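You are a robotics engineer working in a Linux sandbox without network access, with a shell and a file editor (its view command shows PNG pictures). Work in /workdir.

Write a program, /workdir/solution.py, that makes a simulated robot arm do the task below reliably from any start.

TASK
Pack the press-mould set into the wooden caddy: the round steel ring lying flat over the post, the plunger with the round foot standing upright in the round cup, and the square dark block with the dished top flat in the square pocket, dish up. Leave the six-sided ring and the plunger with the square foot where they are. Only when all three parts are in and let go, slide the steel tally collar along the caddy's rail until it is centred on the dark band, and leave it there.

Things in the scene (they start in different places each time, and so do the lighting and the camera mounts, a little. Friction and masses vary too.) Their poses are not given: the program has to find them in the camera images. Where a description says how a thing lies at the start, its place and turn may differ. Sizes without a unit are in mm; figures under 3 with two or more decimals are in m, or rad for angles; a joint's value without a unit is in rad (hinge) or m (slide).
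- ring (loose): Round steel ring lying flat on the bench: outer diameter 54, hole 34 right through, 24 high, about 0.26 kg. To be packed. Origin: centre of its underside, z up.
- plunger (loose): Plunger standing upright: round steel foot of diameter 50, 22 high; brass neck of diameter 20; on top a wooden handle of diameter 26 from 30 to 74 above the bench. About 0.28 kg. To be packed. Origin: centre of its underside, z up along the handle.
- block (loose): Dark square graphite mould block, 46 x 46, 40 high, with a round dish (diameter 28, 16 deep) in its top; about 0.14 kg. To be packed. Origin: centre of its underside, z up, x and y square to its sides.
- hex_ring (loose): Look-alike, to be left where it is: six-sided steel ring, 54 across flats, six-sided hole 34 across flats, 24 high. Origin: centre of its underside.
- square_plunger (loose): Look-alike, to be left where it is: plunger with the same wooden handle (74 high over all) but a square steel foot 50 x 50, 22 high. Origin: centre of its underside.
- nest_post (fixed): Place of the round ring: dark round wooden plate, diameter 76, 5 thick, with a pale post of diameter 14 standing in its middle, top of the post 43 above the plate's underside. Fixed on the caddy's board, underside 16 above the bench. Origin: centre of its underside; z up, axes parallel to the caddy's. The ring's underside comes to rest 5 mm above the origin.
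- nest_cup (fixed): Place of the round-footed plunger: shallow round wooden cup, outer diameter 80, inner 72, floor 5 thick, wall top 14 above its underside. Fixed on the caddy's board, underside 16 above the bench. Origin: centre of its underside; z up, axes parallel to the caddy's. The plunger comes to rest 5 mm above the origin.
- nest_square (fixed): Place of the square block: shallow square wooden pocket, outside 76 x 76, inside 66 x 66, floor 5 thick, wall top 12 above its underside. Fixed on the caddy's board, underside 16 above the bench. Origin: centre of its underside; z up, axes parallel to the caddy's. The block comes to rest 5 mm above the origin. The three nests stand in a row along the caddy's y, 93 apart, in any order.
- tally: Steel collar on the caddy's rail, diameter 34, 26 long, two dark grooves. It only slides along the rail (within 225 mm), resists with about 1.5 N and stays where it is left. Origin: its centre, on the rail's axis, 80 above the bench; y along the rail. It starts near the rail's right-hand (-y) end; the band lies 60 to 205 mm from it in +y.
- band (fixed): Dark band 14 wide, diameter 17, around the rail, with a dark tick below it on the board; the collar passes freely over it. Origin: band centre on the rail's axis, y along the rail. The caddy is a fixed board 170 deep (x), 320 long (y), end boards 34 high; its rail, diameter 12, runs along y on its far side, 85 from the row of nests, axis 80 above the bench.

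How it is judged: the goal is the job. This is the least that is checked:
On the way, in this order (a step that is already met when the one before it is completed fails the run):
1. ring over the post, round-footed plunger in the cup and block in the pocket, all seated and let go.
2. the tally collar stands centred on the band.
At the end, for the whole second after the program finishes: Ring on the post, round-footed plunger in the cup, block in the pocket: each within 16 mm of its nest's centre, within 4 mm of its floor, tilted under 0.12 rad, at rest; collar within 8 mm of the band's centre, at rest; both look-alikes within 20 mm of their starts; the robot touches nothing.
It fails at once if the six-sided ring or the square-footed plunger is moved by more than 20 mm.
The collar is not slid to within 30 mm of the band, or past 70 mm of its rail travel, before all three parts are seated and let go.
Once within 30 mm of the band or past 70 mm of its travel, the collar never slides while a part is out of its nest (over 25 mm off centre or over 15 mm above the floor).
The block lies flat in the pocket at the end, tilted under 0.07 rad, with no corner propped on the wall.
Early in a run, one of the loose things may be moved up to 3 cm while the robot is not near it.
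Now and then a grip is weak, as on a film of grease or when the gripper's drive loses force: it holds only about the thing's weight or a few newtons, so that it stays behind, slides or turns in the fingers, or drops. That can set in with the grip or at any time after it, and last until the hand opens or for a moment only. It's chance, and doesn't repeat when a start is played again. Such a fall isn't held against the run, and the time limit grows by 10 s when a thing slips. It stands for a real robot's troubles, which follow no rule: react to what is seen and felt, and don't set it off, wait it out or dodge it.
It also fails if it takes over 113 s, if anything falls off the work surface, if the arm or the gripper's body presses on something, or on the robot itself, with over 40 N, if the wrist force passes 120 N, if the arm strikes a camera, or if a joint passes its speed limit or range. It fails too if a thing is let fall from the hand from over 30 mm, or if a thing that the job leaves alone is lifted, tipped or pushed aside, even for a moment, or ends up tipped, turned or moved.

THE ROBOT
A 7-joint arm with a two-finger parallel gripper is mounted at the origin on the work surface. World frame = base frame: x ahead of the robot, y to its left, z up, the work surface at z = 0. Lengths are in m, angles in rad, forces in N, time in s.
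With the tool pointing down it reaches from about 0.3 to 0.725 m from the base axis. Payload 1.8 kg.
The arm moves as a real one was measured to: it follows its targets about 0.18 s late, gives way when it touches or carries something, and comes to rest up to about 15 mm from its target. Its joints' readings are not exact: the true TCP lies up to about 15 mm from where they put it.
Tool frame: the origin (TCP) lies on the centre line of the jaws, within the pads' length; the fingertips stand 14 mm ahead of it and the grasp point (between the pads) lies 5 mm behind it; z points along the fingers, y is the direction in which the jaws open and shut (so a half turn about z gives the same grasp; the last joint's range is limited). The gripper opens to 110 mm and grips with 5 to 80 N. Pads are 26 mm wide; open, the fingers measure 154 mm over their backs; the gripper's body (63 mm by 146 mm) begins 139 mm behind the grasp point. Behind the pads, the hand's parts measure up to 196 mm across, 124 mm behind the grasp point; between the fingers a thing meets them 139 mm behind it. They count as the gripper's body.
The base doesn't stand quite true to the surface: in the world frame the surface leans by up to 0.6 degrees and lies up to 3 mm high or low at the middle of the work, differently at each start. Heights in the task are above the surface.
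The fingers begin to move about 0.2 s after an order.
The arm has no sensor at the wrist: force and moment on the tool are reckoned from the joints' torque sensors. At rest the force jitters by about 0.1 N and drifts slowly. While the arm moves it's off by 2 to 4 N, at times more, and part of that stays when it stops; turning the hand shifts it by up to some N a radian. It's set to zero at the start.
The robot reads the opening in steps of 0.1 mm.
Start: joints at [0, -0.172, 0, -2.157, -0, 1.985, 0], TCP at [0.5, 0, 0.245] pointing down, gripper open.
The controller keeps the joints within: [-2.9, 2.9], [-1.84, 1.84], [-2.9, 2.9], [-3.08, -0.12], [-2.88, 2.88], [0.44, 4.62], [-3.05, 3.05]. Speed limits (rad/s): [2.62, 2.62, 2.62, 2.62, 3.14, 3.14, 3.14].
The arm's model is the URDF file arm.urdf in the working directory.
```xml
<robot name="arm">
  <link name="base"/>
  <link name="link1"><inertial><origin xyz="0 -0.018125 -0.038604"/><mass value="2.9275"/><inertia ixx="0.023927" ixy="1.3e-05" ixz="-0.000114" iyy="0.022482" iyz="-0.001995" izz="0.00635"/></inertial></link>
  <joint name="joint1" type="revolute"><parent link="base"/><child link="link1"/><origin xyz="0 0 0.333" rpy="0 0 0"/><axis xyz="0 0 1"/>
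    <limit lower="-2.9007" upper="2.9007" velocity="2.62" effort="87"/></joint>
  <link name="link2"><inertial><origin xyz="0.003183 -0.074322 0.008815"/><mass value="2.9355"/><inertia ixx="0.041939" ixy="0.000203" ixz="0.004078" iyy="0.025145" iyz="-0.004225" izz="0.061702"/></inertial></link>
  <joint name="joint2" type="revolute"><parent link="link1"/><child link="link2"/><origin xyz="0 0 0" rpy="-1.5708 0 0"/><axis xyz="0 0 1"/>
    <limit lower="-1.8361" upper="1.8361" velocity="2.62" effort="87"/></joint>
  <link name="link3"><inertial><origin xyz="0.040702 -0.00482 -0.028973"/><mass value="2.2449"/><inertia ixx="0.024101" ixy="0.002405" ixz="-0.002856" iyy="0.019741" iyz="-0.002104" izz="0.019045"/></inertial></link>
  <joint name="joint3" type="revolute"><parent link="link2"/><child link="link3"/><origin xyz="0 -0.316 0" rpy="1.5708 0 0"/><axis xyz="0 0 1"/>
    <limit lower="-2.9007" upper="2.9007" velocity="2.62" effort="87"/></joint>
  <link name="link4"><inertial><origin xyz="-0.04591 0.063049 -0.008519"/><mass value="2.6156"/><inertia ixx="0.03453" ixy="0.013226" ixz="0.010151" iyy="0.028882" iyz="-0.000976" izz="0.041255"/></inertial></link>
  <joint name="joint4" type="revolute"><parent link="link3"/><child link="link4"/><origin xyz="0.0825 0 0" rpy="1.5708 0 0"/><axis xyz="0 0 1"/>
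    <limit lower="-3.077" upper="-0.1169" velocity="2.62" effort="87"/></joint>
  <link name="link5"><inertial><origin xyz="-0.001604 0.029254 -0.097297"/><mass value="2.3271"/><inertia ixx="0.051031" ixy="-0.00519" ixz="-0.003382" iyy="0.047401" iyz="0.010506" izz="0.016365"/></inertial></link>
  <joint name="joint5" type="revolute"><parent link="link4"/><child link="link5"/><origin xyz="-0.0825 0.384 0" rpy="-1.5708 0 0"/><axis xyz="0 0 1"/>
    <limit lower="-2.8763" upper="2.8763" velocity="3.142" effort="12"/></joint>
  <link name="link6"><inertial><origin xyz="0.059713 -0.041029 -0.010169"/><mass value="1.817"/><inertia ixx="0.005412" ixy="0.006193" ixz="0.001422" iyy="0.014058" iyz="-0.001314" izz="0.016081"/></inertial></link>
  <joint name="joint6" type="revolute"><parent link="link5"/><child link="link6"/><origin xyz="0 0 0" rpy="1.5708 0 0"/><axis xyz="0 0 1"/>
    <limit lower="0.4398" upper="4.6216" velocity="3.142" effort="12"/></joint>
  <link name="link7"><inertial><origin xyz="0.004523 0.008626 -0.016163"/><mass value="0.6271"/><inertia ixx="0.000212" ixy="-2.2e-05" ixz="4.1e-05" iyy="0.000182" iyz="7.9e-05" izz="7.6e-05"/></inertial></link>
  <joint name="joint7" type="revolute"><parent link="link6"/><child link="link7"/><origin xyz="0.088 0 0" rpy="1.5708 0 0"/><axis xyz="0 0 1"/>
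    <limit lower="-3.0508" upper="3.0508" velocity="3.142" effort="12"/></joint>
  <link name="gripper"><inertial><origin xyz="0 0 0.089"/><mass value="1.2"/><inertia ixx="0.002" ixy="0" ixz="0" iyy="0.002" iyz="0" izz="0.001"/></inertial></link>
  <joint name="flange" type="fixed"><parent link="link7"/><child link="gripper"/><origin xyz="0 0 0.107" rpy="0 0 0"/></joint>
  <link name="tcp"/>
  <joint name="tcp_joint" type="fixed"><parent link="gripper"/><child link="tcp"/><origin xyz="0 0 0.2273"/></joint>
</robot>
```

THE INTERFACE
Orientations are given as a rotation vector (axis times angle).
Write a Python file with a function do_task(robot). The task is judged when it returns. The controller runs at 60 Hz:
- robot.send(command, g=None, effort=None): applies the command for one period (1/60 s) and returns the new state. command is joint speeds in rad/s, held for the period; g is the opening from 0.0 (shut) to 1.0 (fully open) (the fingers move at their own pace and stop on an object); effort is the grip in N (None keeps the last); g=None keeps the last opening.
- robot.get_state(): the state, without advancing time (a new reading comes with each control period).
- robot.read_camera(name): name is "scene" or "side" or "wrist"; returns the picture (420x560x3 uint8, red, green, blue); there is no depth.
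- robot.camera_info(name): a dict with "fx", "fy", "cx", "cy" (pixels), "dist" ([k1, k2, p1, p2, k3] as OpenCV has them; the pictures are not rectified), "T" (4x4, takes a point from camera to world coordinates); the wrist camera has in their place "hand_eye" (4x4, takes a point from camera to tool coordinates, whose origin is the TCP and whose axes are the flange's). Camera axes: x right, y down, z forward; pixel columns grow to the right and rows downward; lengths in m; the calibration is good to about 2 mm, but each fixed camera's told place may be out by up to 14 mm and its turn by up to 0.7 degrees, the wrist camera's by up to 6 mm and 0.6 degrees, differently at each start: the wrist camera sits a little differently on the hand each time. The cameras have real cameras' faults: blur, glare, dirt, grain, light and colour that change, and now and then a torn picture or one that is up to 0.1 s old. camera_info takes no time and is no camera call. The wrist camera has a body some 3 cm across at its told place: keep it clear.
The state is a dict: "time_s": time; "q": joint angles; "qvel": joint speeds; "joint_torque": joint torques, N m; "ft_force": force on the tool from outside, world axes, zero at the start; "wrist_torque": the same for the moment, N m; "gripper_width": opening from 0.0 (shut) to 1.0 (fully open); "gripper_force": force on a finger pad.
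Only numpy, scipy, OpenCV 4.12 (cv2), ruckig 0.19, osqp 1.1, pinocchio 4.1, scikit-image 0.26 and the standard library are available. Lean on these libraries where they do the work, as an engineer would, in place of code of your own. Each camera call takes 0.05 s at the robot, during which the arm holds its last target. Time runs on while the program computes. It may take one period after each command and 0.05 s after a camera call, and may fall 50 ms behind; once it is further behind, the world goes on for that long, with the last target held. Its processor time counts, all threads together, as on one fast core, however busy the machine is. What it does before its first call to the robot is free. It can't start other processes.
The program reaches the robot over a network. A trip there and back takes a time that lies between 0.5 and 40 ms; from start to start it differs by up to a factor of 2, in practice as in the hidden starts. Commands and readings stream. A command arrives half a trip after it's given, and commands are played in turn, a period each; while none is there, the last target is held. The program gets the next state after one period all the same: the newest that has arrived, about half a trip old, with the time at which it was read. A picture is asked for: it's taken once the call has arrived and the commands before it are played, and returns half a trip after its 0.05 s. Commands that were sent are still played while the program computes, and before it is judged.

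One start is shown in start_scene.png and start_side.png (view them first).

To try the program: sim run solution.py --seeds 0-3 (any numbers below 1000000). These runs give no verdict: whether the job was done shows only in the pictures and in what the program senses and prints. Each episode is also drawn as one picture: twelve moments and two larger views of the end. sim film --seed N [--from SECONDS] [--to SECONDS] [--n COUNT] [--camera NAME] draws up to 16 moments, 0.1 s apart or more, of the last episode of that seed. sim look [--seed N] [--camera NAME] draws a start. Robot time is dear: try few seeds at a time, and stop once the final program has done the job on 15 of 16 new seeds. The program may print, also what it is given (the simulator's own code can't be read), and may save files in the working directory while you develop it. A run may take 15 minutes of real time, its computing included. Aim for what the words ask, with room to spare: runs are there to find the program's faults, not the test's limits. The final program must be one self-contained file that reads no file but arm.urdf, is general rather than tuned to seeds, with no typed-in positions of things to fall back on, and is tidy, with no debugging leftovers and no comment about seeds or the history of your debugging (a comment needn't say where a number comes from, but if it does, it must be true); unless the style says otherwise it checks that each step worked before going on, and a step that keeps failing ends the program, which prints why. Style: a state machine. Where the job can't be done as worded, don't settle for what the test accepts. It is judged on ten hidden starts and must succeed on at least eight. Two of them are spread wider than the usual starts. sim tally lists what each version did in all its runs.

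View /workdir/start_scene.png

View /workdir/start_side.png

```bash
cd /workdir; ls -la; sim --help; sim run --help; sim look --help; sim film --help; nproc; python3 --version
```

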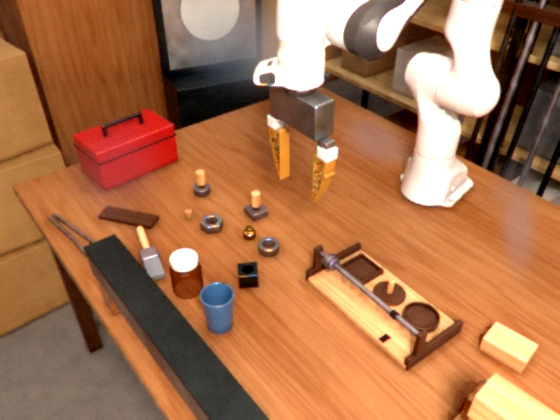

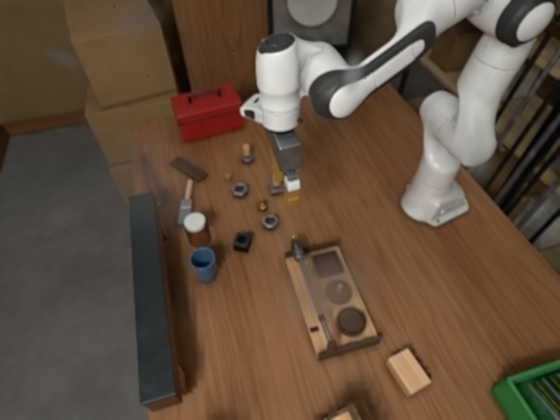

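```text
total 624
drwxr-xr-x  3 agent agent   4096 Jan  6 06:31 .
drwxr-xr-x 23 root  root    4096 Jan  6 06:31 ..
-rw-r--r--  1 agent agent   3548 Jan  1  1970 arm.urdf
drwxr-xr-x  2 agent agent   4096 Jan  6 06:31 pics
-rw-r--r--  1 agent agent 343939 Jan  1  1970 start_scene.png
-rw-r--r--  1 agent agent 278176 Jan  1  1970 start_side.png
usage: sim [-h] {run,look,film,tally} ...

positional arguments:
  {run,look,film,tally}

options:
  -h, --help            show this help message and exit
usage: sim run [-h] [--seeds SEEDS] [--film] program

positional arguments:
  program

options:
  -h, --help     show this help message and exit
  --seeds SEEDS
  --film
usage: sim look [-h] [--seed SEED] [--camera CAMERA]

options:
  -h, --help       show this help message and exit
  --seed SEED
  --camera CAMERA
usage: sim film [-h] [--seed SEED] [--from START] [--to STOP] [--n N]
                [--camera CAMERA]

options:
  -h, --help       show this help message and exit
  --seed SEED
  --from START
  --to STOP
  --n N
  --camera CAMERA
4
Python 3.13.15
```

```bash
cd /workdir; for s in 0 1 2 3 4 5; do for c in scene side wrist; do sim look --seed $s --camera $c; done; done; ls pics; sim tally
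```

```text
picture: /workdir/pics/look_1.png
picture: /workdir/pics/look_2.png
picture: /workdir/pics/look_3.png
picture: /workdir/pics/look_4.png
picture: /workdir/pics/look_5.png
picture: /workdir/pics/look_6.png
picture: /workdir/pics/look_7.png
picture: /workdir/pics/look_8.png
picture: /workdir/pics/look_9.png
picture: /workdir/pics/look_10.png
picture: /workdir/pics/look_11.png
picture: /workdir/pics/look_12.png
picture: /workdir/pics/look_13.png
picture: /workdir/pics/look_14.png
picture: /workdir/pics/look_15.png
picture: /workdir/pics/look_16.png
picture: /workdir/pics/look_17.png
picture: /workdir/pics/look_18.png
look_1.png
look_10.png
look_11.png
look_12.png
look_13.png
look_14.png
look_15.png
look_16.png
look_17.png
look_18.png
look_2.png
look_3.png
look_4.png
look_5.png
look_6.png
look_7.png
look_8.png
look_9.png
no runs yet
```

```bash
cd /workdir; mkdir -p dev; python3 -c "
import cv2,numpy as np
for k in range(2):
  rows=[np.hstack([cv2.imread(f'pics/look_{k*9+r*3+c+1}.png') for c in range(3)]) for r in range(3)]
  cv2.imwrite(f'dev/m{k}.png',np.vstack(rows))
"
```

View /workdir/dev/m0.png

View /workdir/dev/m1.png

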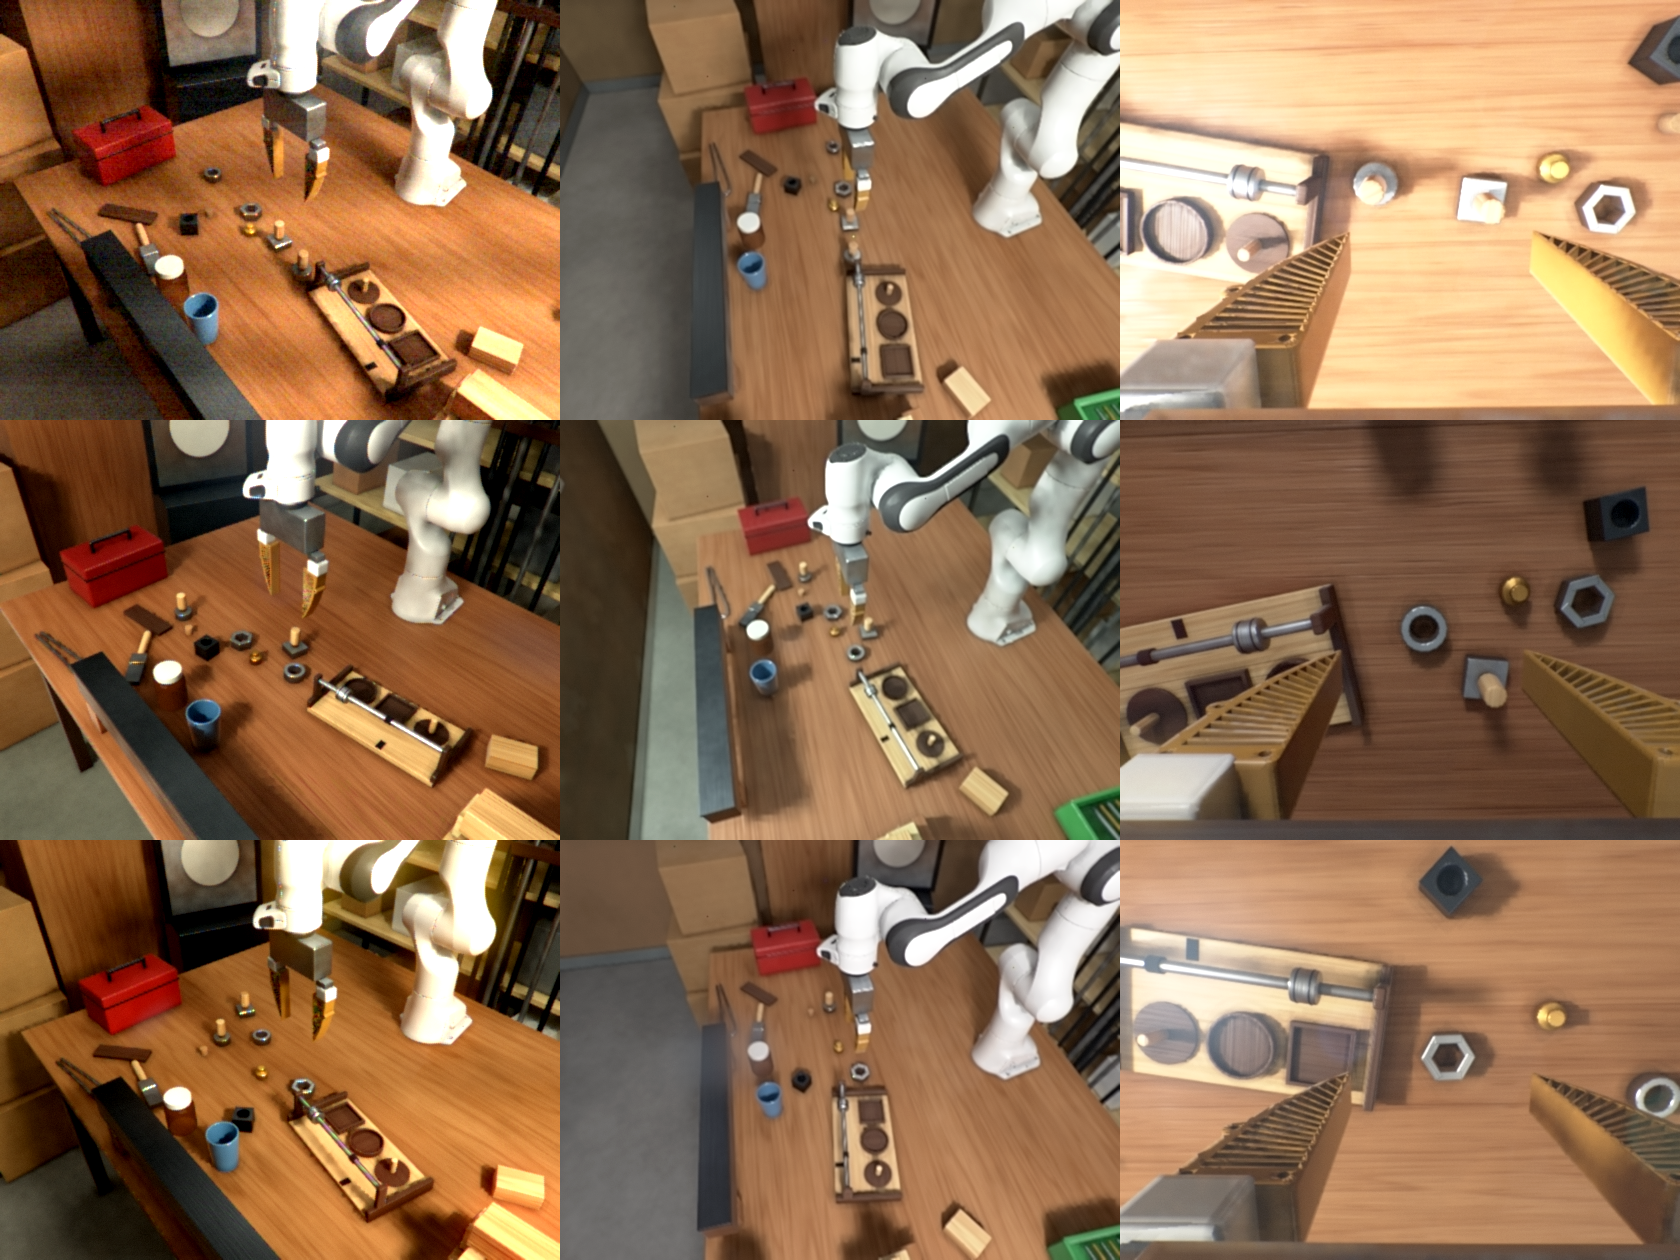

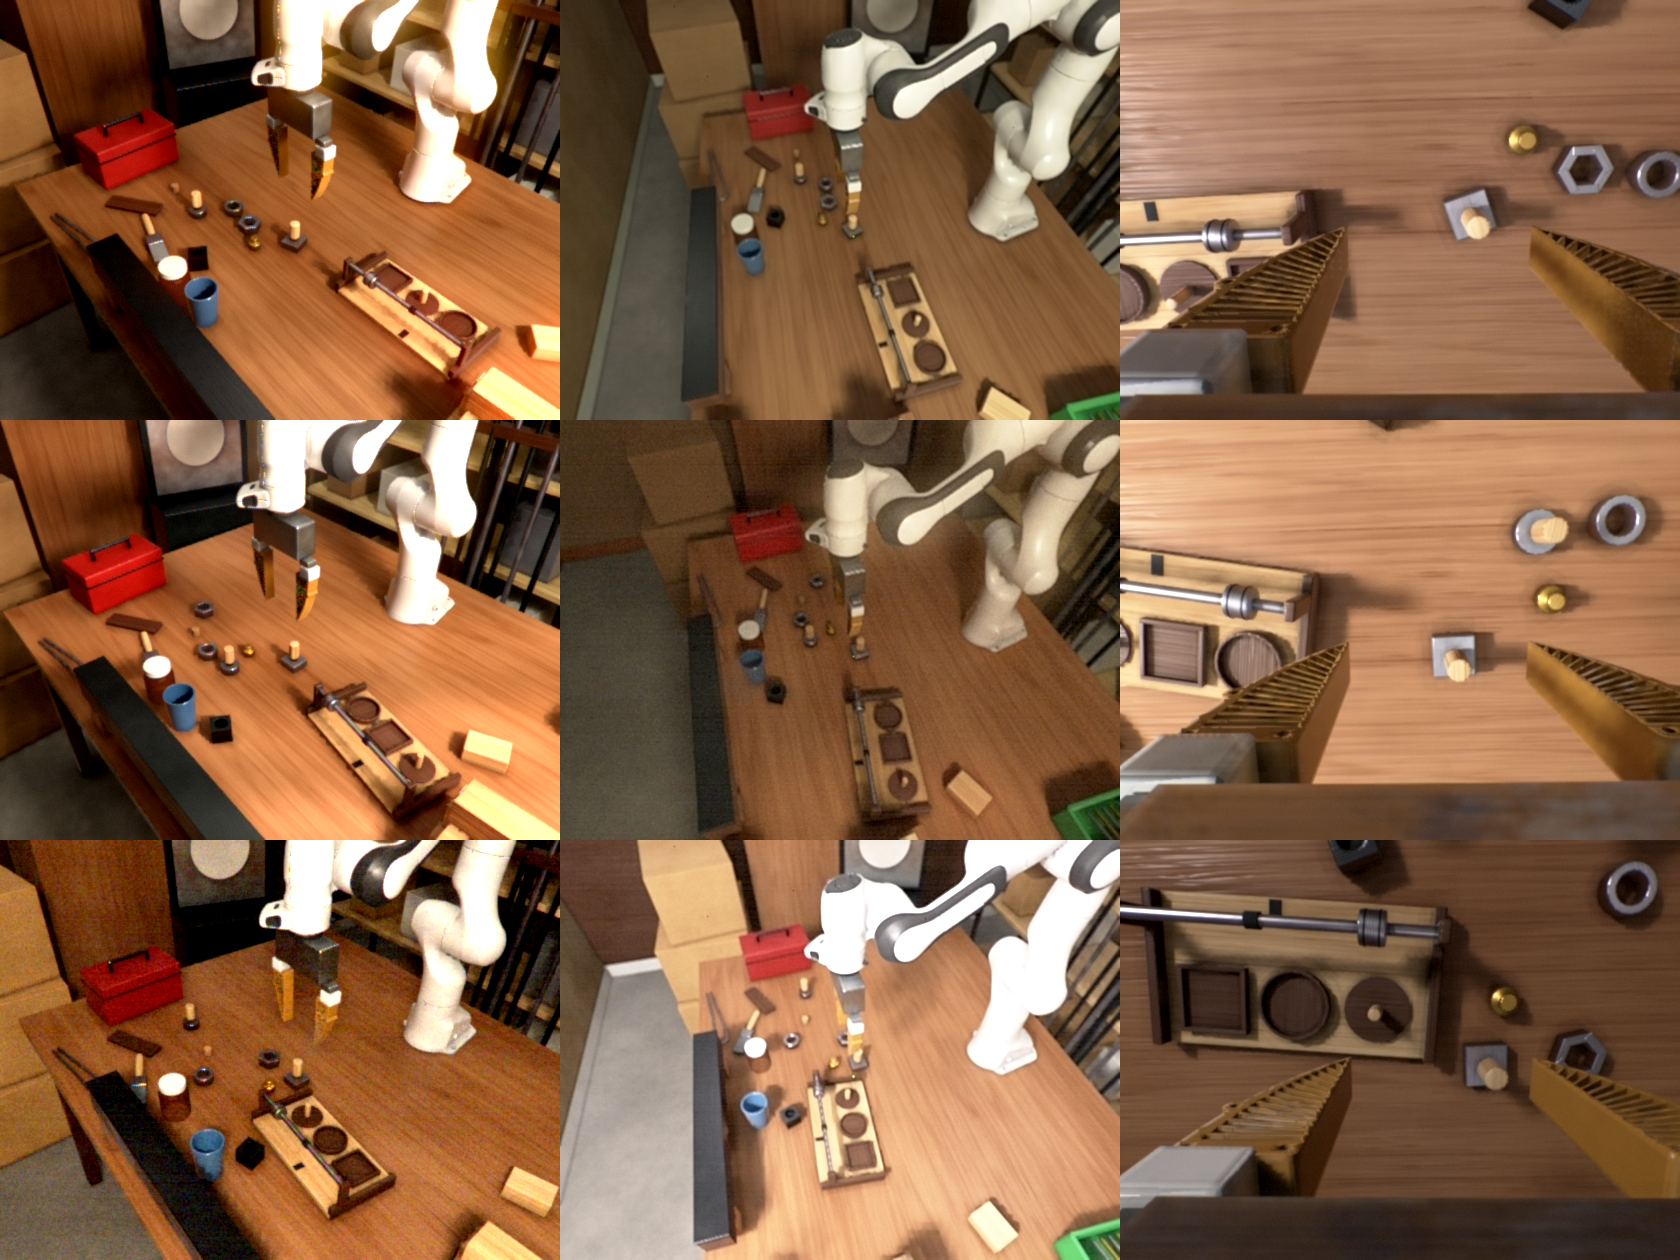

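```bash
cd /workdir; mkdir -p dev/data; cat > dev/collect.py <<'EOF'
import numpy as np, pinocchio as pin, pickle, time, os
from ruckig import Ruckig, InputParameter, Trajectory
M=pin.buildModelFromUrdf('arm.urdf'); D=M.createData(); F=M.getFrameId('tcp')
QN=np.array([0,-0.172,0,-2.157,0,1.985,0])
def fk(q):
    pin.framesForwardKinematics(M,D,q); return D.oMf[F].homogeneous.copy()
def Rd(yaw):
    c,s=np.cos(yaw),np.sin(yaw); return np.array([[c,s,0],[s,-c,0],[0,0,-1.]])
def ik(p,R,q):
    q=q.copy()
    for i in range(50):
        T=fk(q); e=np.r_[p-T[:3,3],pin.log3(R@T[:3,:3].T)]
        J=pin.computeFrameJacobian(M,D,q,F,pin.LOCAL_WORLD_ALIGNED); J[:,2]=0
        q+=np.linalg.solve(J.T@J+1e-6*np.eye(7),J.T@e)
        if np.abs(e).max()<1e-6: break
    return q
def do_task(robot):
    s=robot.get_state(); qc=np.array(s['q']); log=[]; shots=[]
    info={n:robot.camera_info(n) for n in('scene','side','wrist')}
    def send(v,g=None):
        nonlocal s,qc
        s=robot.send(v,g); qc=qc+v/60; log.append((qc.copy(),s))
    def wait(t,g=None):
        for i in range(int(t*60)): send(np.zeros(7),g)
    def go(p,yaw):
        q1=ik(np.array(p),Rd(yaw),qc); q0=qc.copy()
        n=int(60*max(0.8,np.abs(q1-q0).max()*1.9/1.5))
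        for i in range(1,n+1):
            u=i/n; send((q0+(q1-q0)*(10*u**3-15*u**4+6*u**5)-qc)*60)
        wait(0.6)
    def shot(n='wrist'):
        im=robot.read_camera(n); shots.append((n,im,robot.get_state(),qc.copy()))
    shot('scene');shot('side');shot()
    for p,y in [((.5,-.2,.245),0),((.55,-.15,.14),0),((.55,0,.14),0),((.47,.2,.245),0),((.47,.2,.14),0),((.5,.2,.2),1.3),((.5,.2,.2),-1.3)]:
        go(p,y); shot()
    go((.45,0.0,.245),0)
    for g in (0.7,0.35,0.0):
        wait(1.0,g); shot()
    k=len(os.listdir('dev/data'))
    pickle.dump((info,log,shots),open(f'dev/data/c{k}.pkl','wb'))
    print(k,info['wrist'],s)
EOF
time sim run dev/collect.py --seeds 0-1
```

```text
seed 0: ran (20.91 s, 0.05 s of it while the program computed)
  peaks (forces smoothed over 0.04 s; joint_speed as a share of its limit): {'wrist_N': 4.46, 'joint_speed': 0.47}
  printed:
    0 {'fx': 378.34999999999997, 'fy': 378.175, 'cx': 280.375, 'cy': 209.85, 'dist': array([-0.028 ,  0.0185,  0.    ,  0.    ,  0.    ]), 'hand_eye': array([[-6.66660167e-04, -9.77120348e-01, -2.12686110e-01,
             6.93925540e-02],
           [ 9.99999732e-01, -5.87080234e-04, -4.37320264e-04,
            -2.28350899e-02],
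           [ 3.02450717e-04, -2.12686344e-01,  9.77120477e-01,
            -2.08300253e-01],
           [ 0.00000000e+00,  0.00000000e+00,  0.00000000e+00,
             1.00000000e+00]])} {'time_s': 19.5083, 'q': array([ 9.79594368e-03, -2.94355828e-01, -4.26957911e-03, -2.28294098e+00,
            2.67289466e-07,  1.98615173e+00,  3.05868566e-02]), 'qvel': array([-0.00034503, -0.00019806,  0.00031959, -0.000532  ,  0.00010567,
           -0.00025644,  0.00010597]), 'joint_torque': array([ -1.45576998, -24.20964999,  -1.14943882,  23.87808241,
             0.1576239 ,   2.28344828,  -0.48484634]), 'ft_force': array([ 0.02542059,  1.82256694, -0.578484  ]), 'wrist_torque': array([ 0.29301556, -0.00606441,  0.03689439]), 'gripper_force': 0.0, 'gripper_width': 0.003746606334841629}
seed 1: ran (20.9 s, 0.05 s of it while the program computed)
  peaks (forces smoothed over 0.04 s; joint_speed as a share of its limit): {'wrist_N': 4.47, 'joint_speed': 0.47}
  printed:
    1 {'fx': 378.34999999999997, 'fy': 378.175, 'cx': 280.375, 'cy': 209.85, 'dist': array([-0.028 ,  0.0185,  0.    ,  0.    ,  0.    ]), 'hand_eye': array([[-6.66660167e-04, -9.77120348e-01, -2.12686110e-01,
             6.93920277e-02],
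           [ 9.99999732e-01, -5.87080234e-04, -4.37320264e-04,
            -2.28289023e-02],
           [ 3.02450717e-04, -2.12686344e-01,  9.77120477e-01,
            -2.08297201e-01],
           [ 0.00000000e+00,  0.00000000e+00,  0.00000000e+00,
             1.00000000e+00]])} {'time_s': 19.4917, 'q': array([ 9.80404255e-03, -2.94368966e-01, -4.26996400e-03, -2.28294088e+00,
           -4.47765294e-07,  1.98615064e+00,  3.05948078e-02]), 'qvel': array([ 0.00024304, -0.00028666, -0.00010931,  0.00026349, -0.0003617 ,
            0.00050558,  0.00035742]), 'joint_torque': array([ -0.93582954, -23.53245955,  -0.61292861,  23.61590161,
             0.46577673,   2.32100551,  -0.45977515]), 'ft_force': array([-0.28710519,  0.96454848,  0.22941584]), 'wrist_torque': array([ 0.01715159, -0.01696186,  0.06595493]), 'gripper_force': 0.0, 'gripper_width': 0.003746606334841629}
seed 0 drawn, picture: /workdir/pics/film_2_0.png
seed 1 drawn, picture: /workdir/pics/film_2_1.png
2 run

real	0m14.283s
user	0m0.027s
sys	0m0.000s
```

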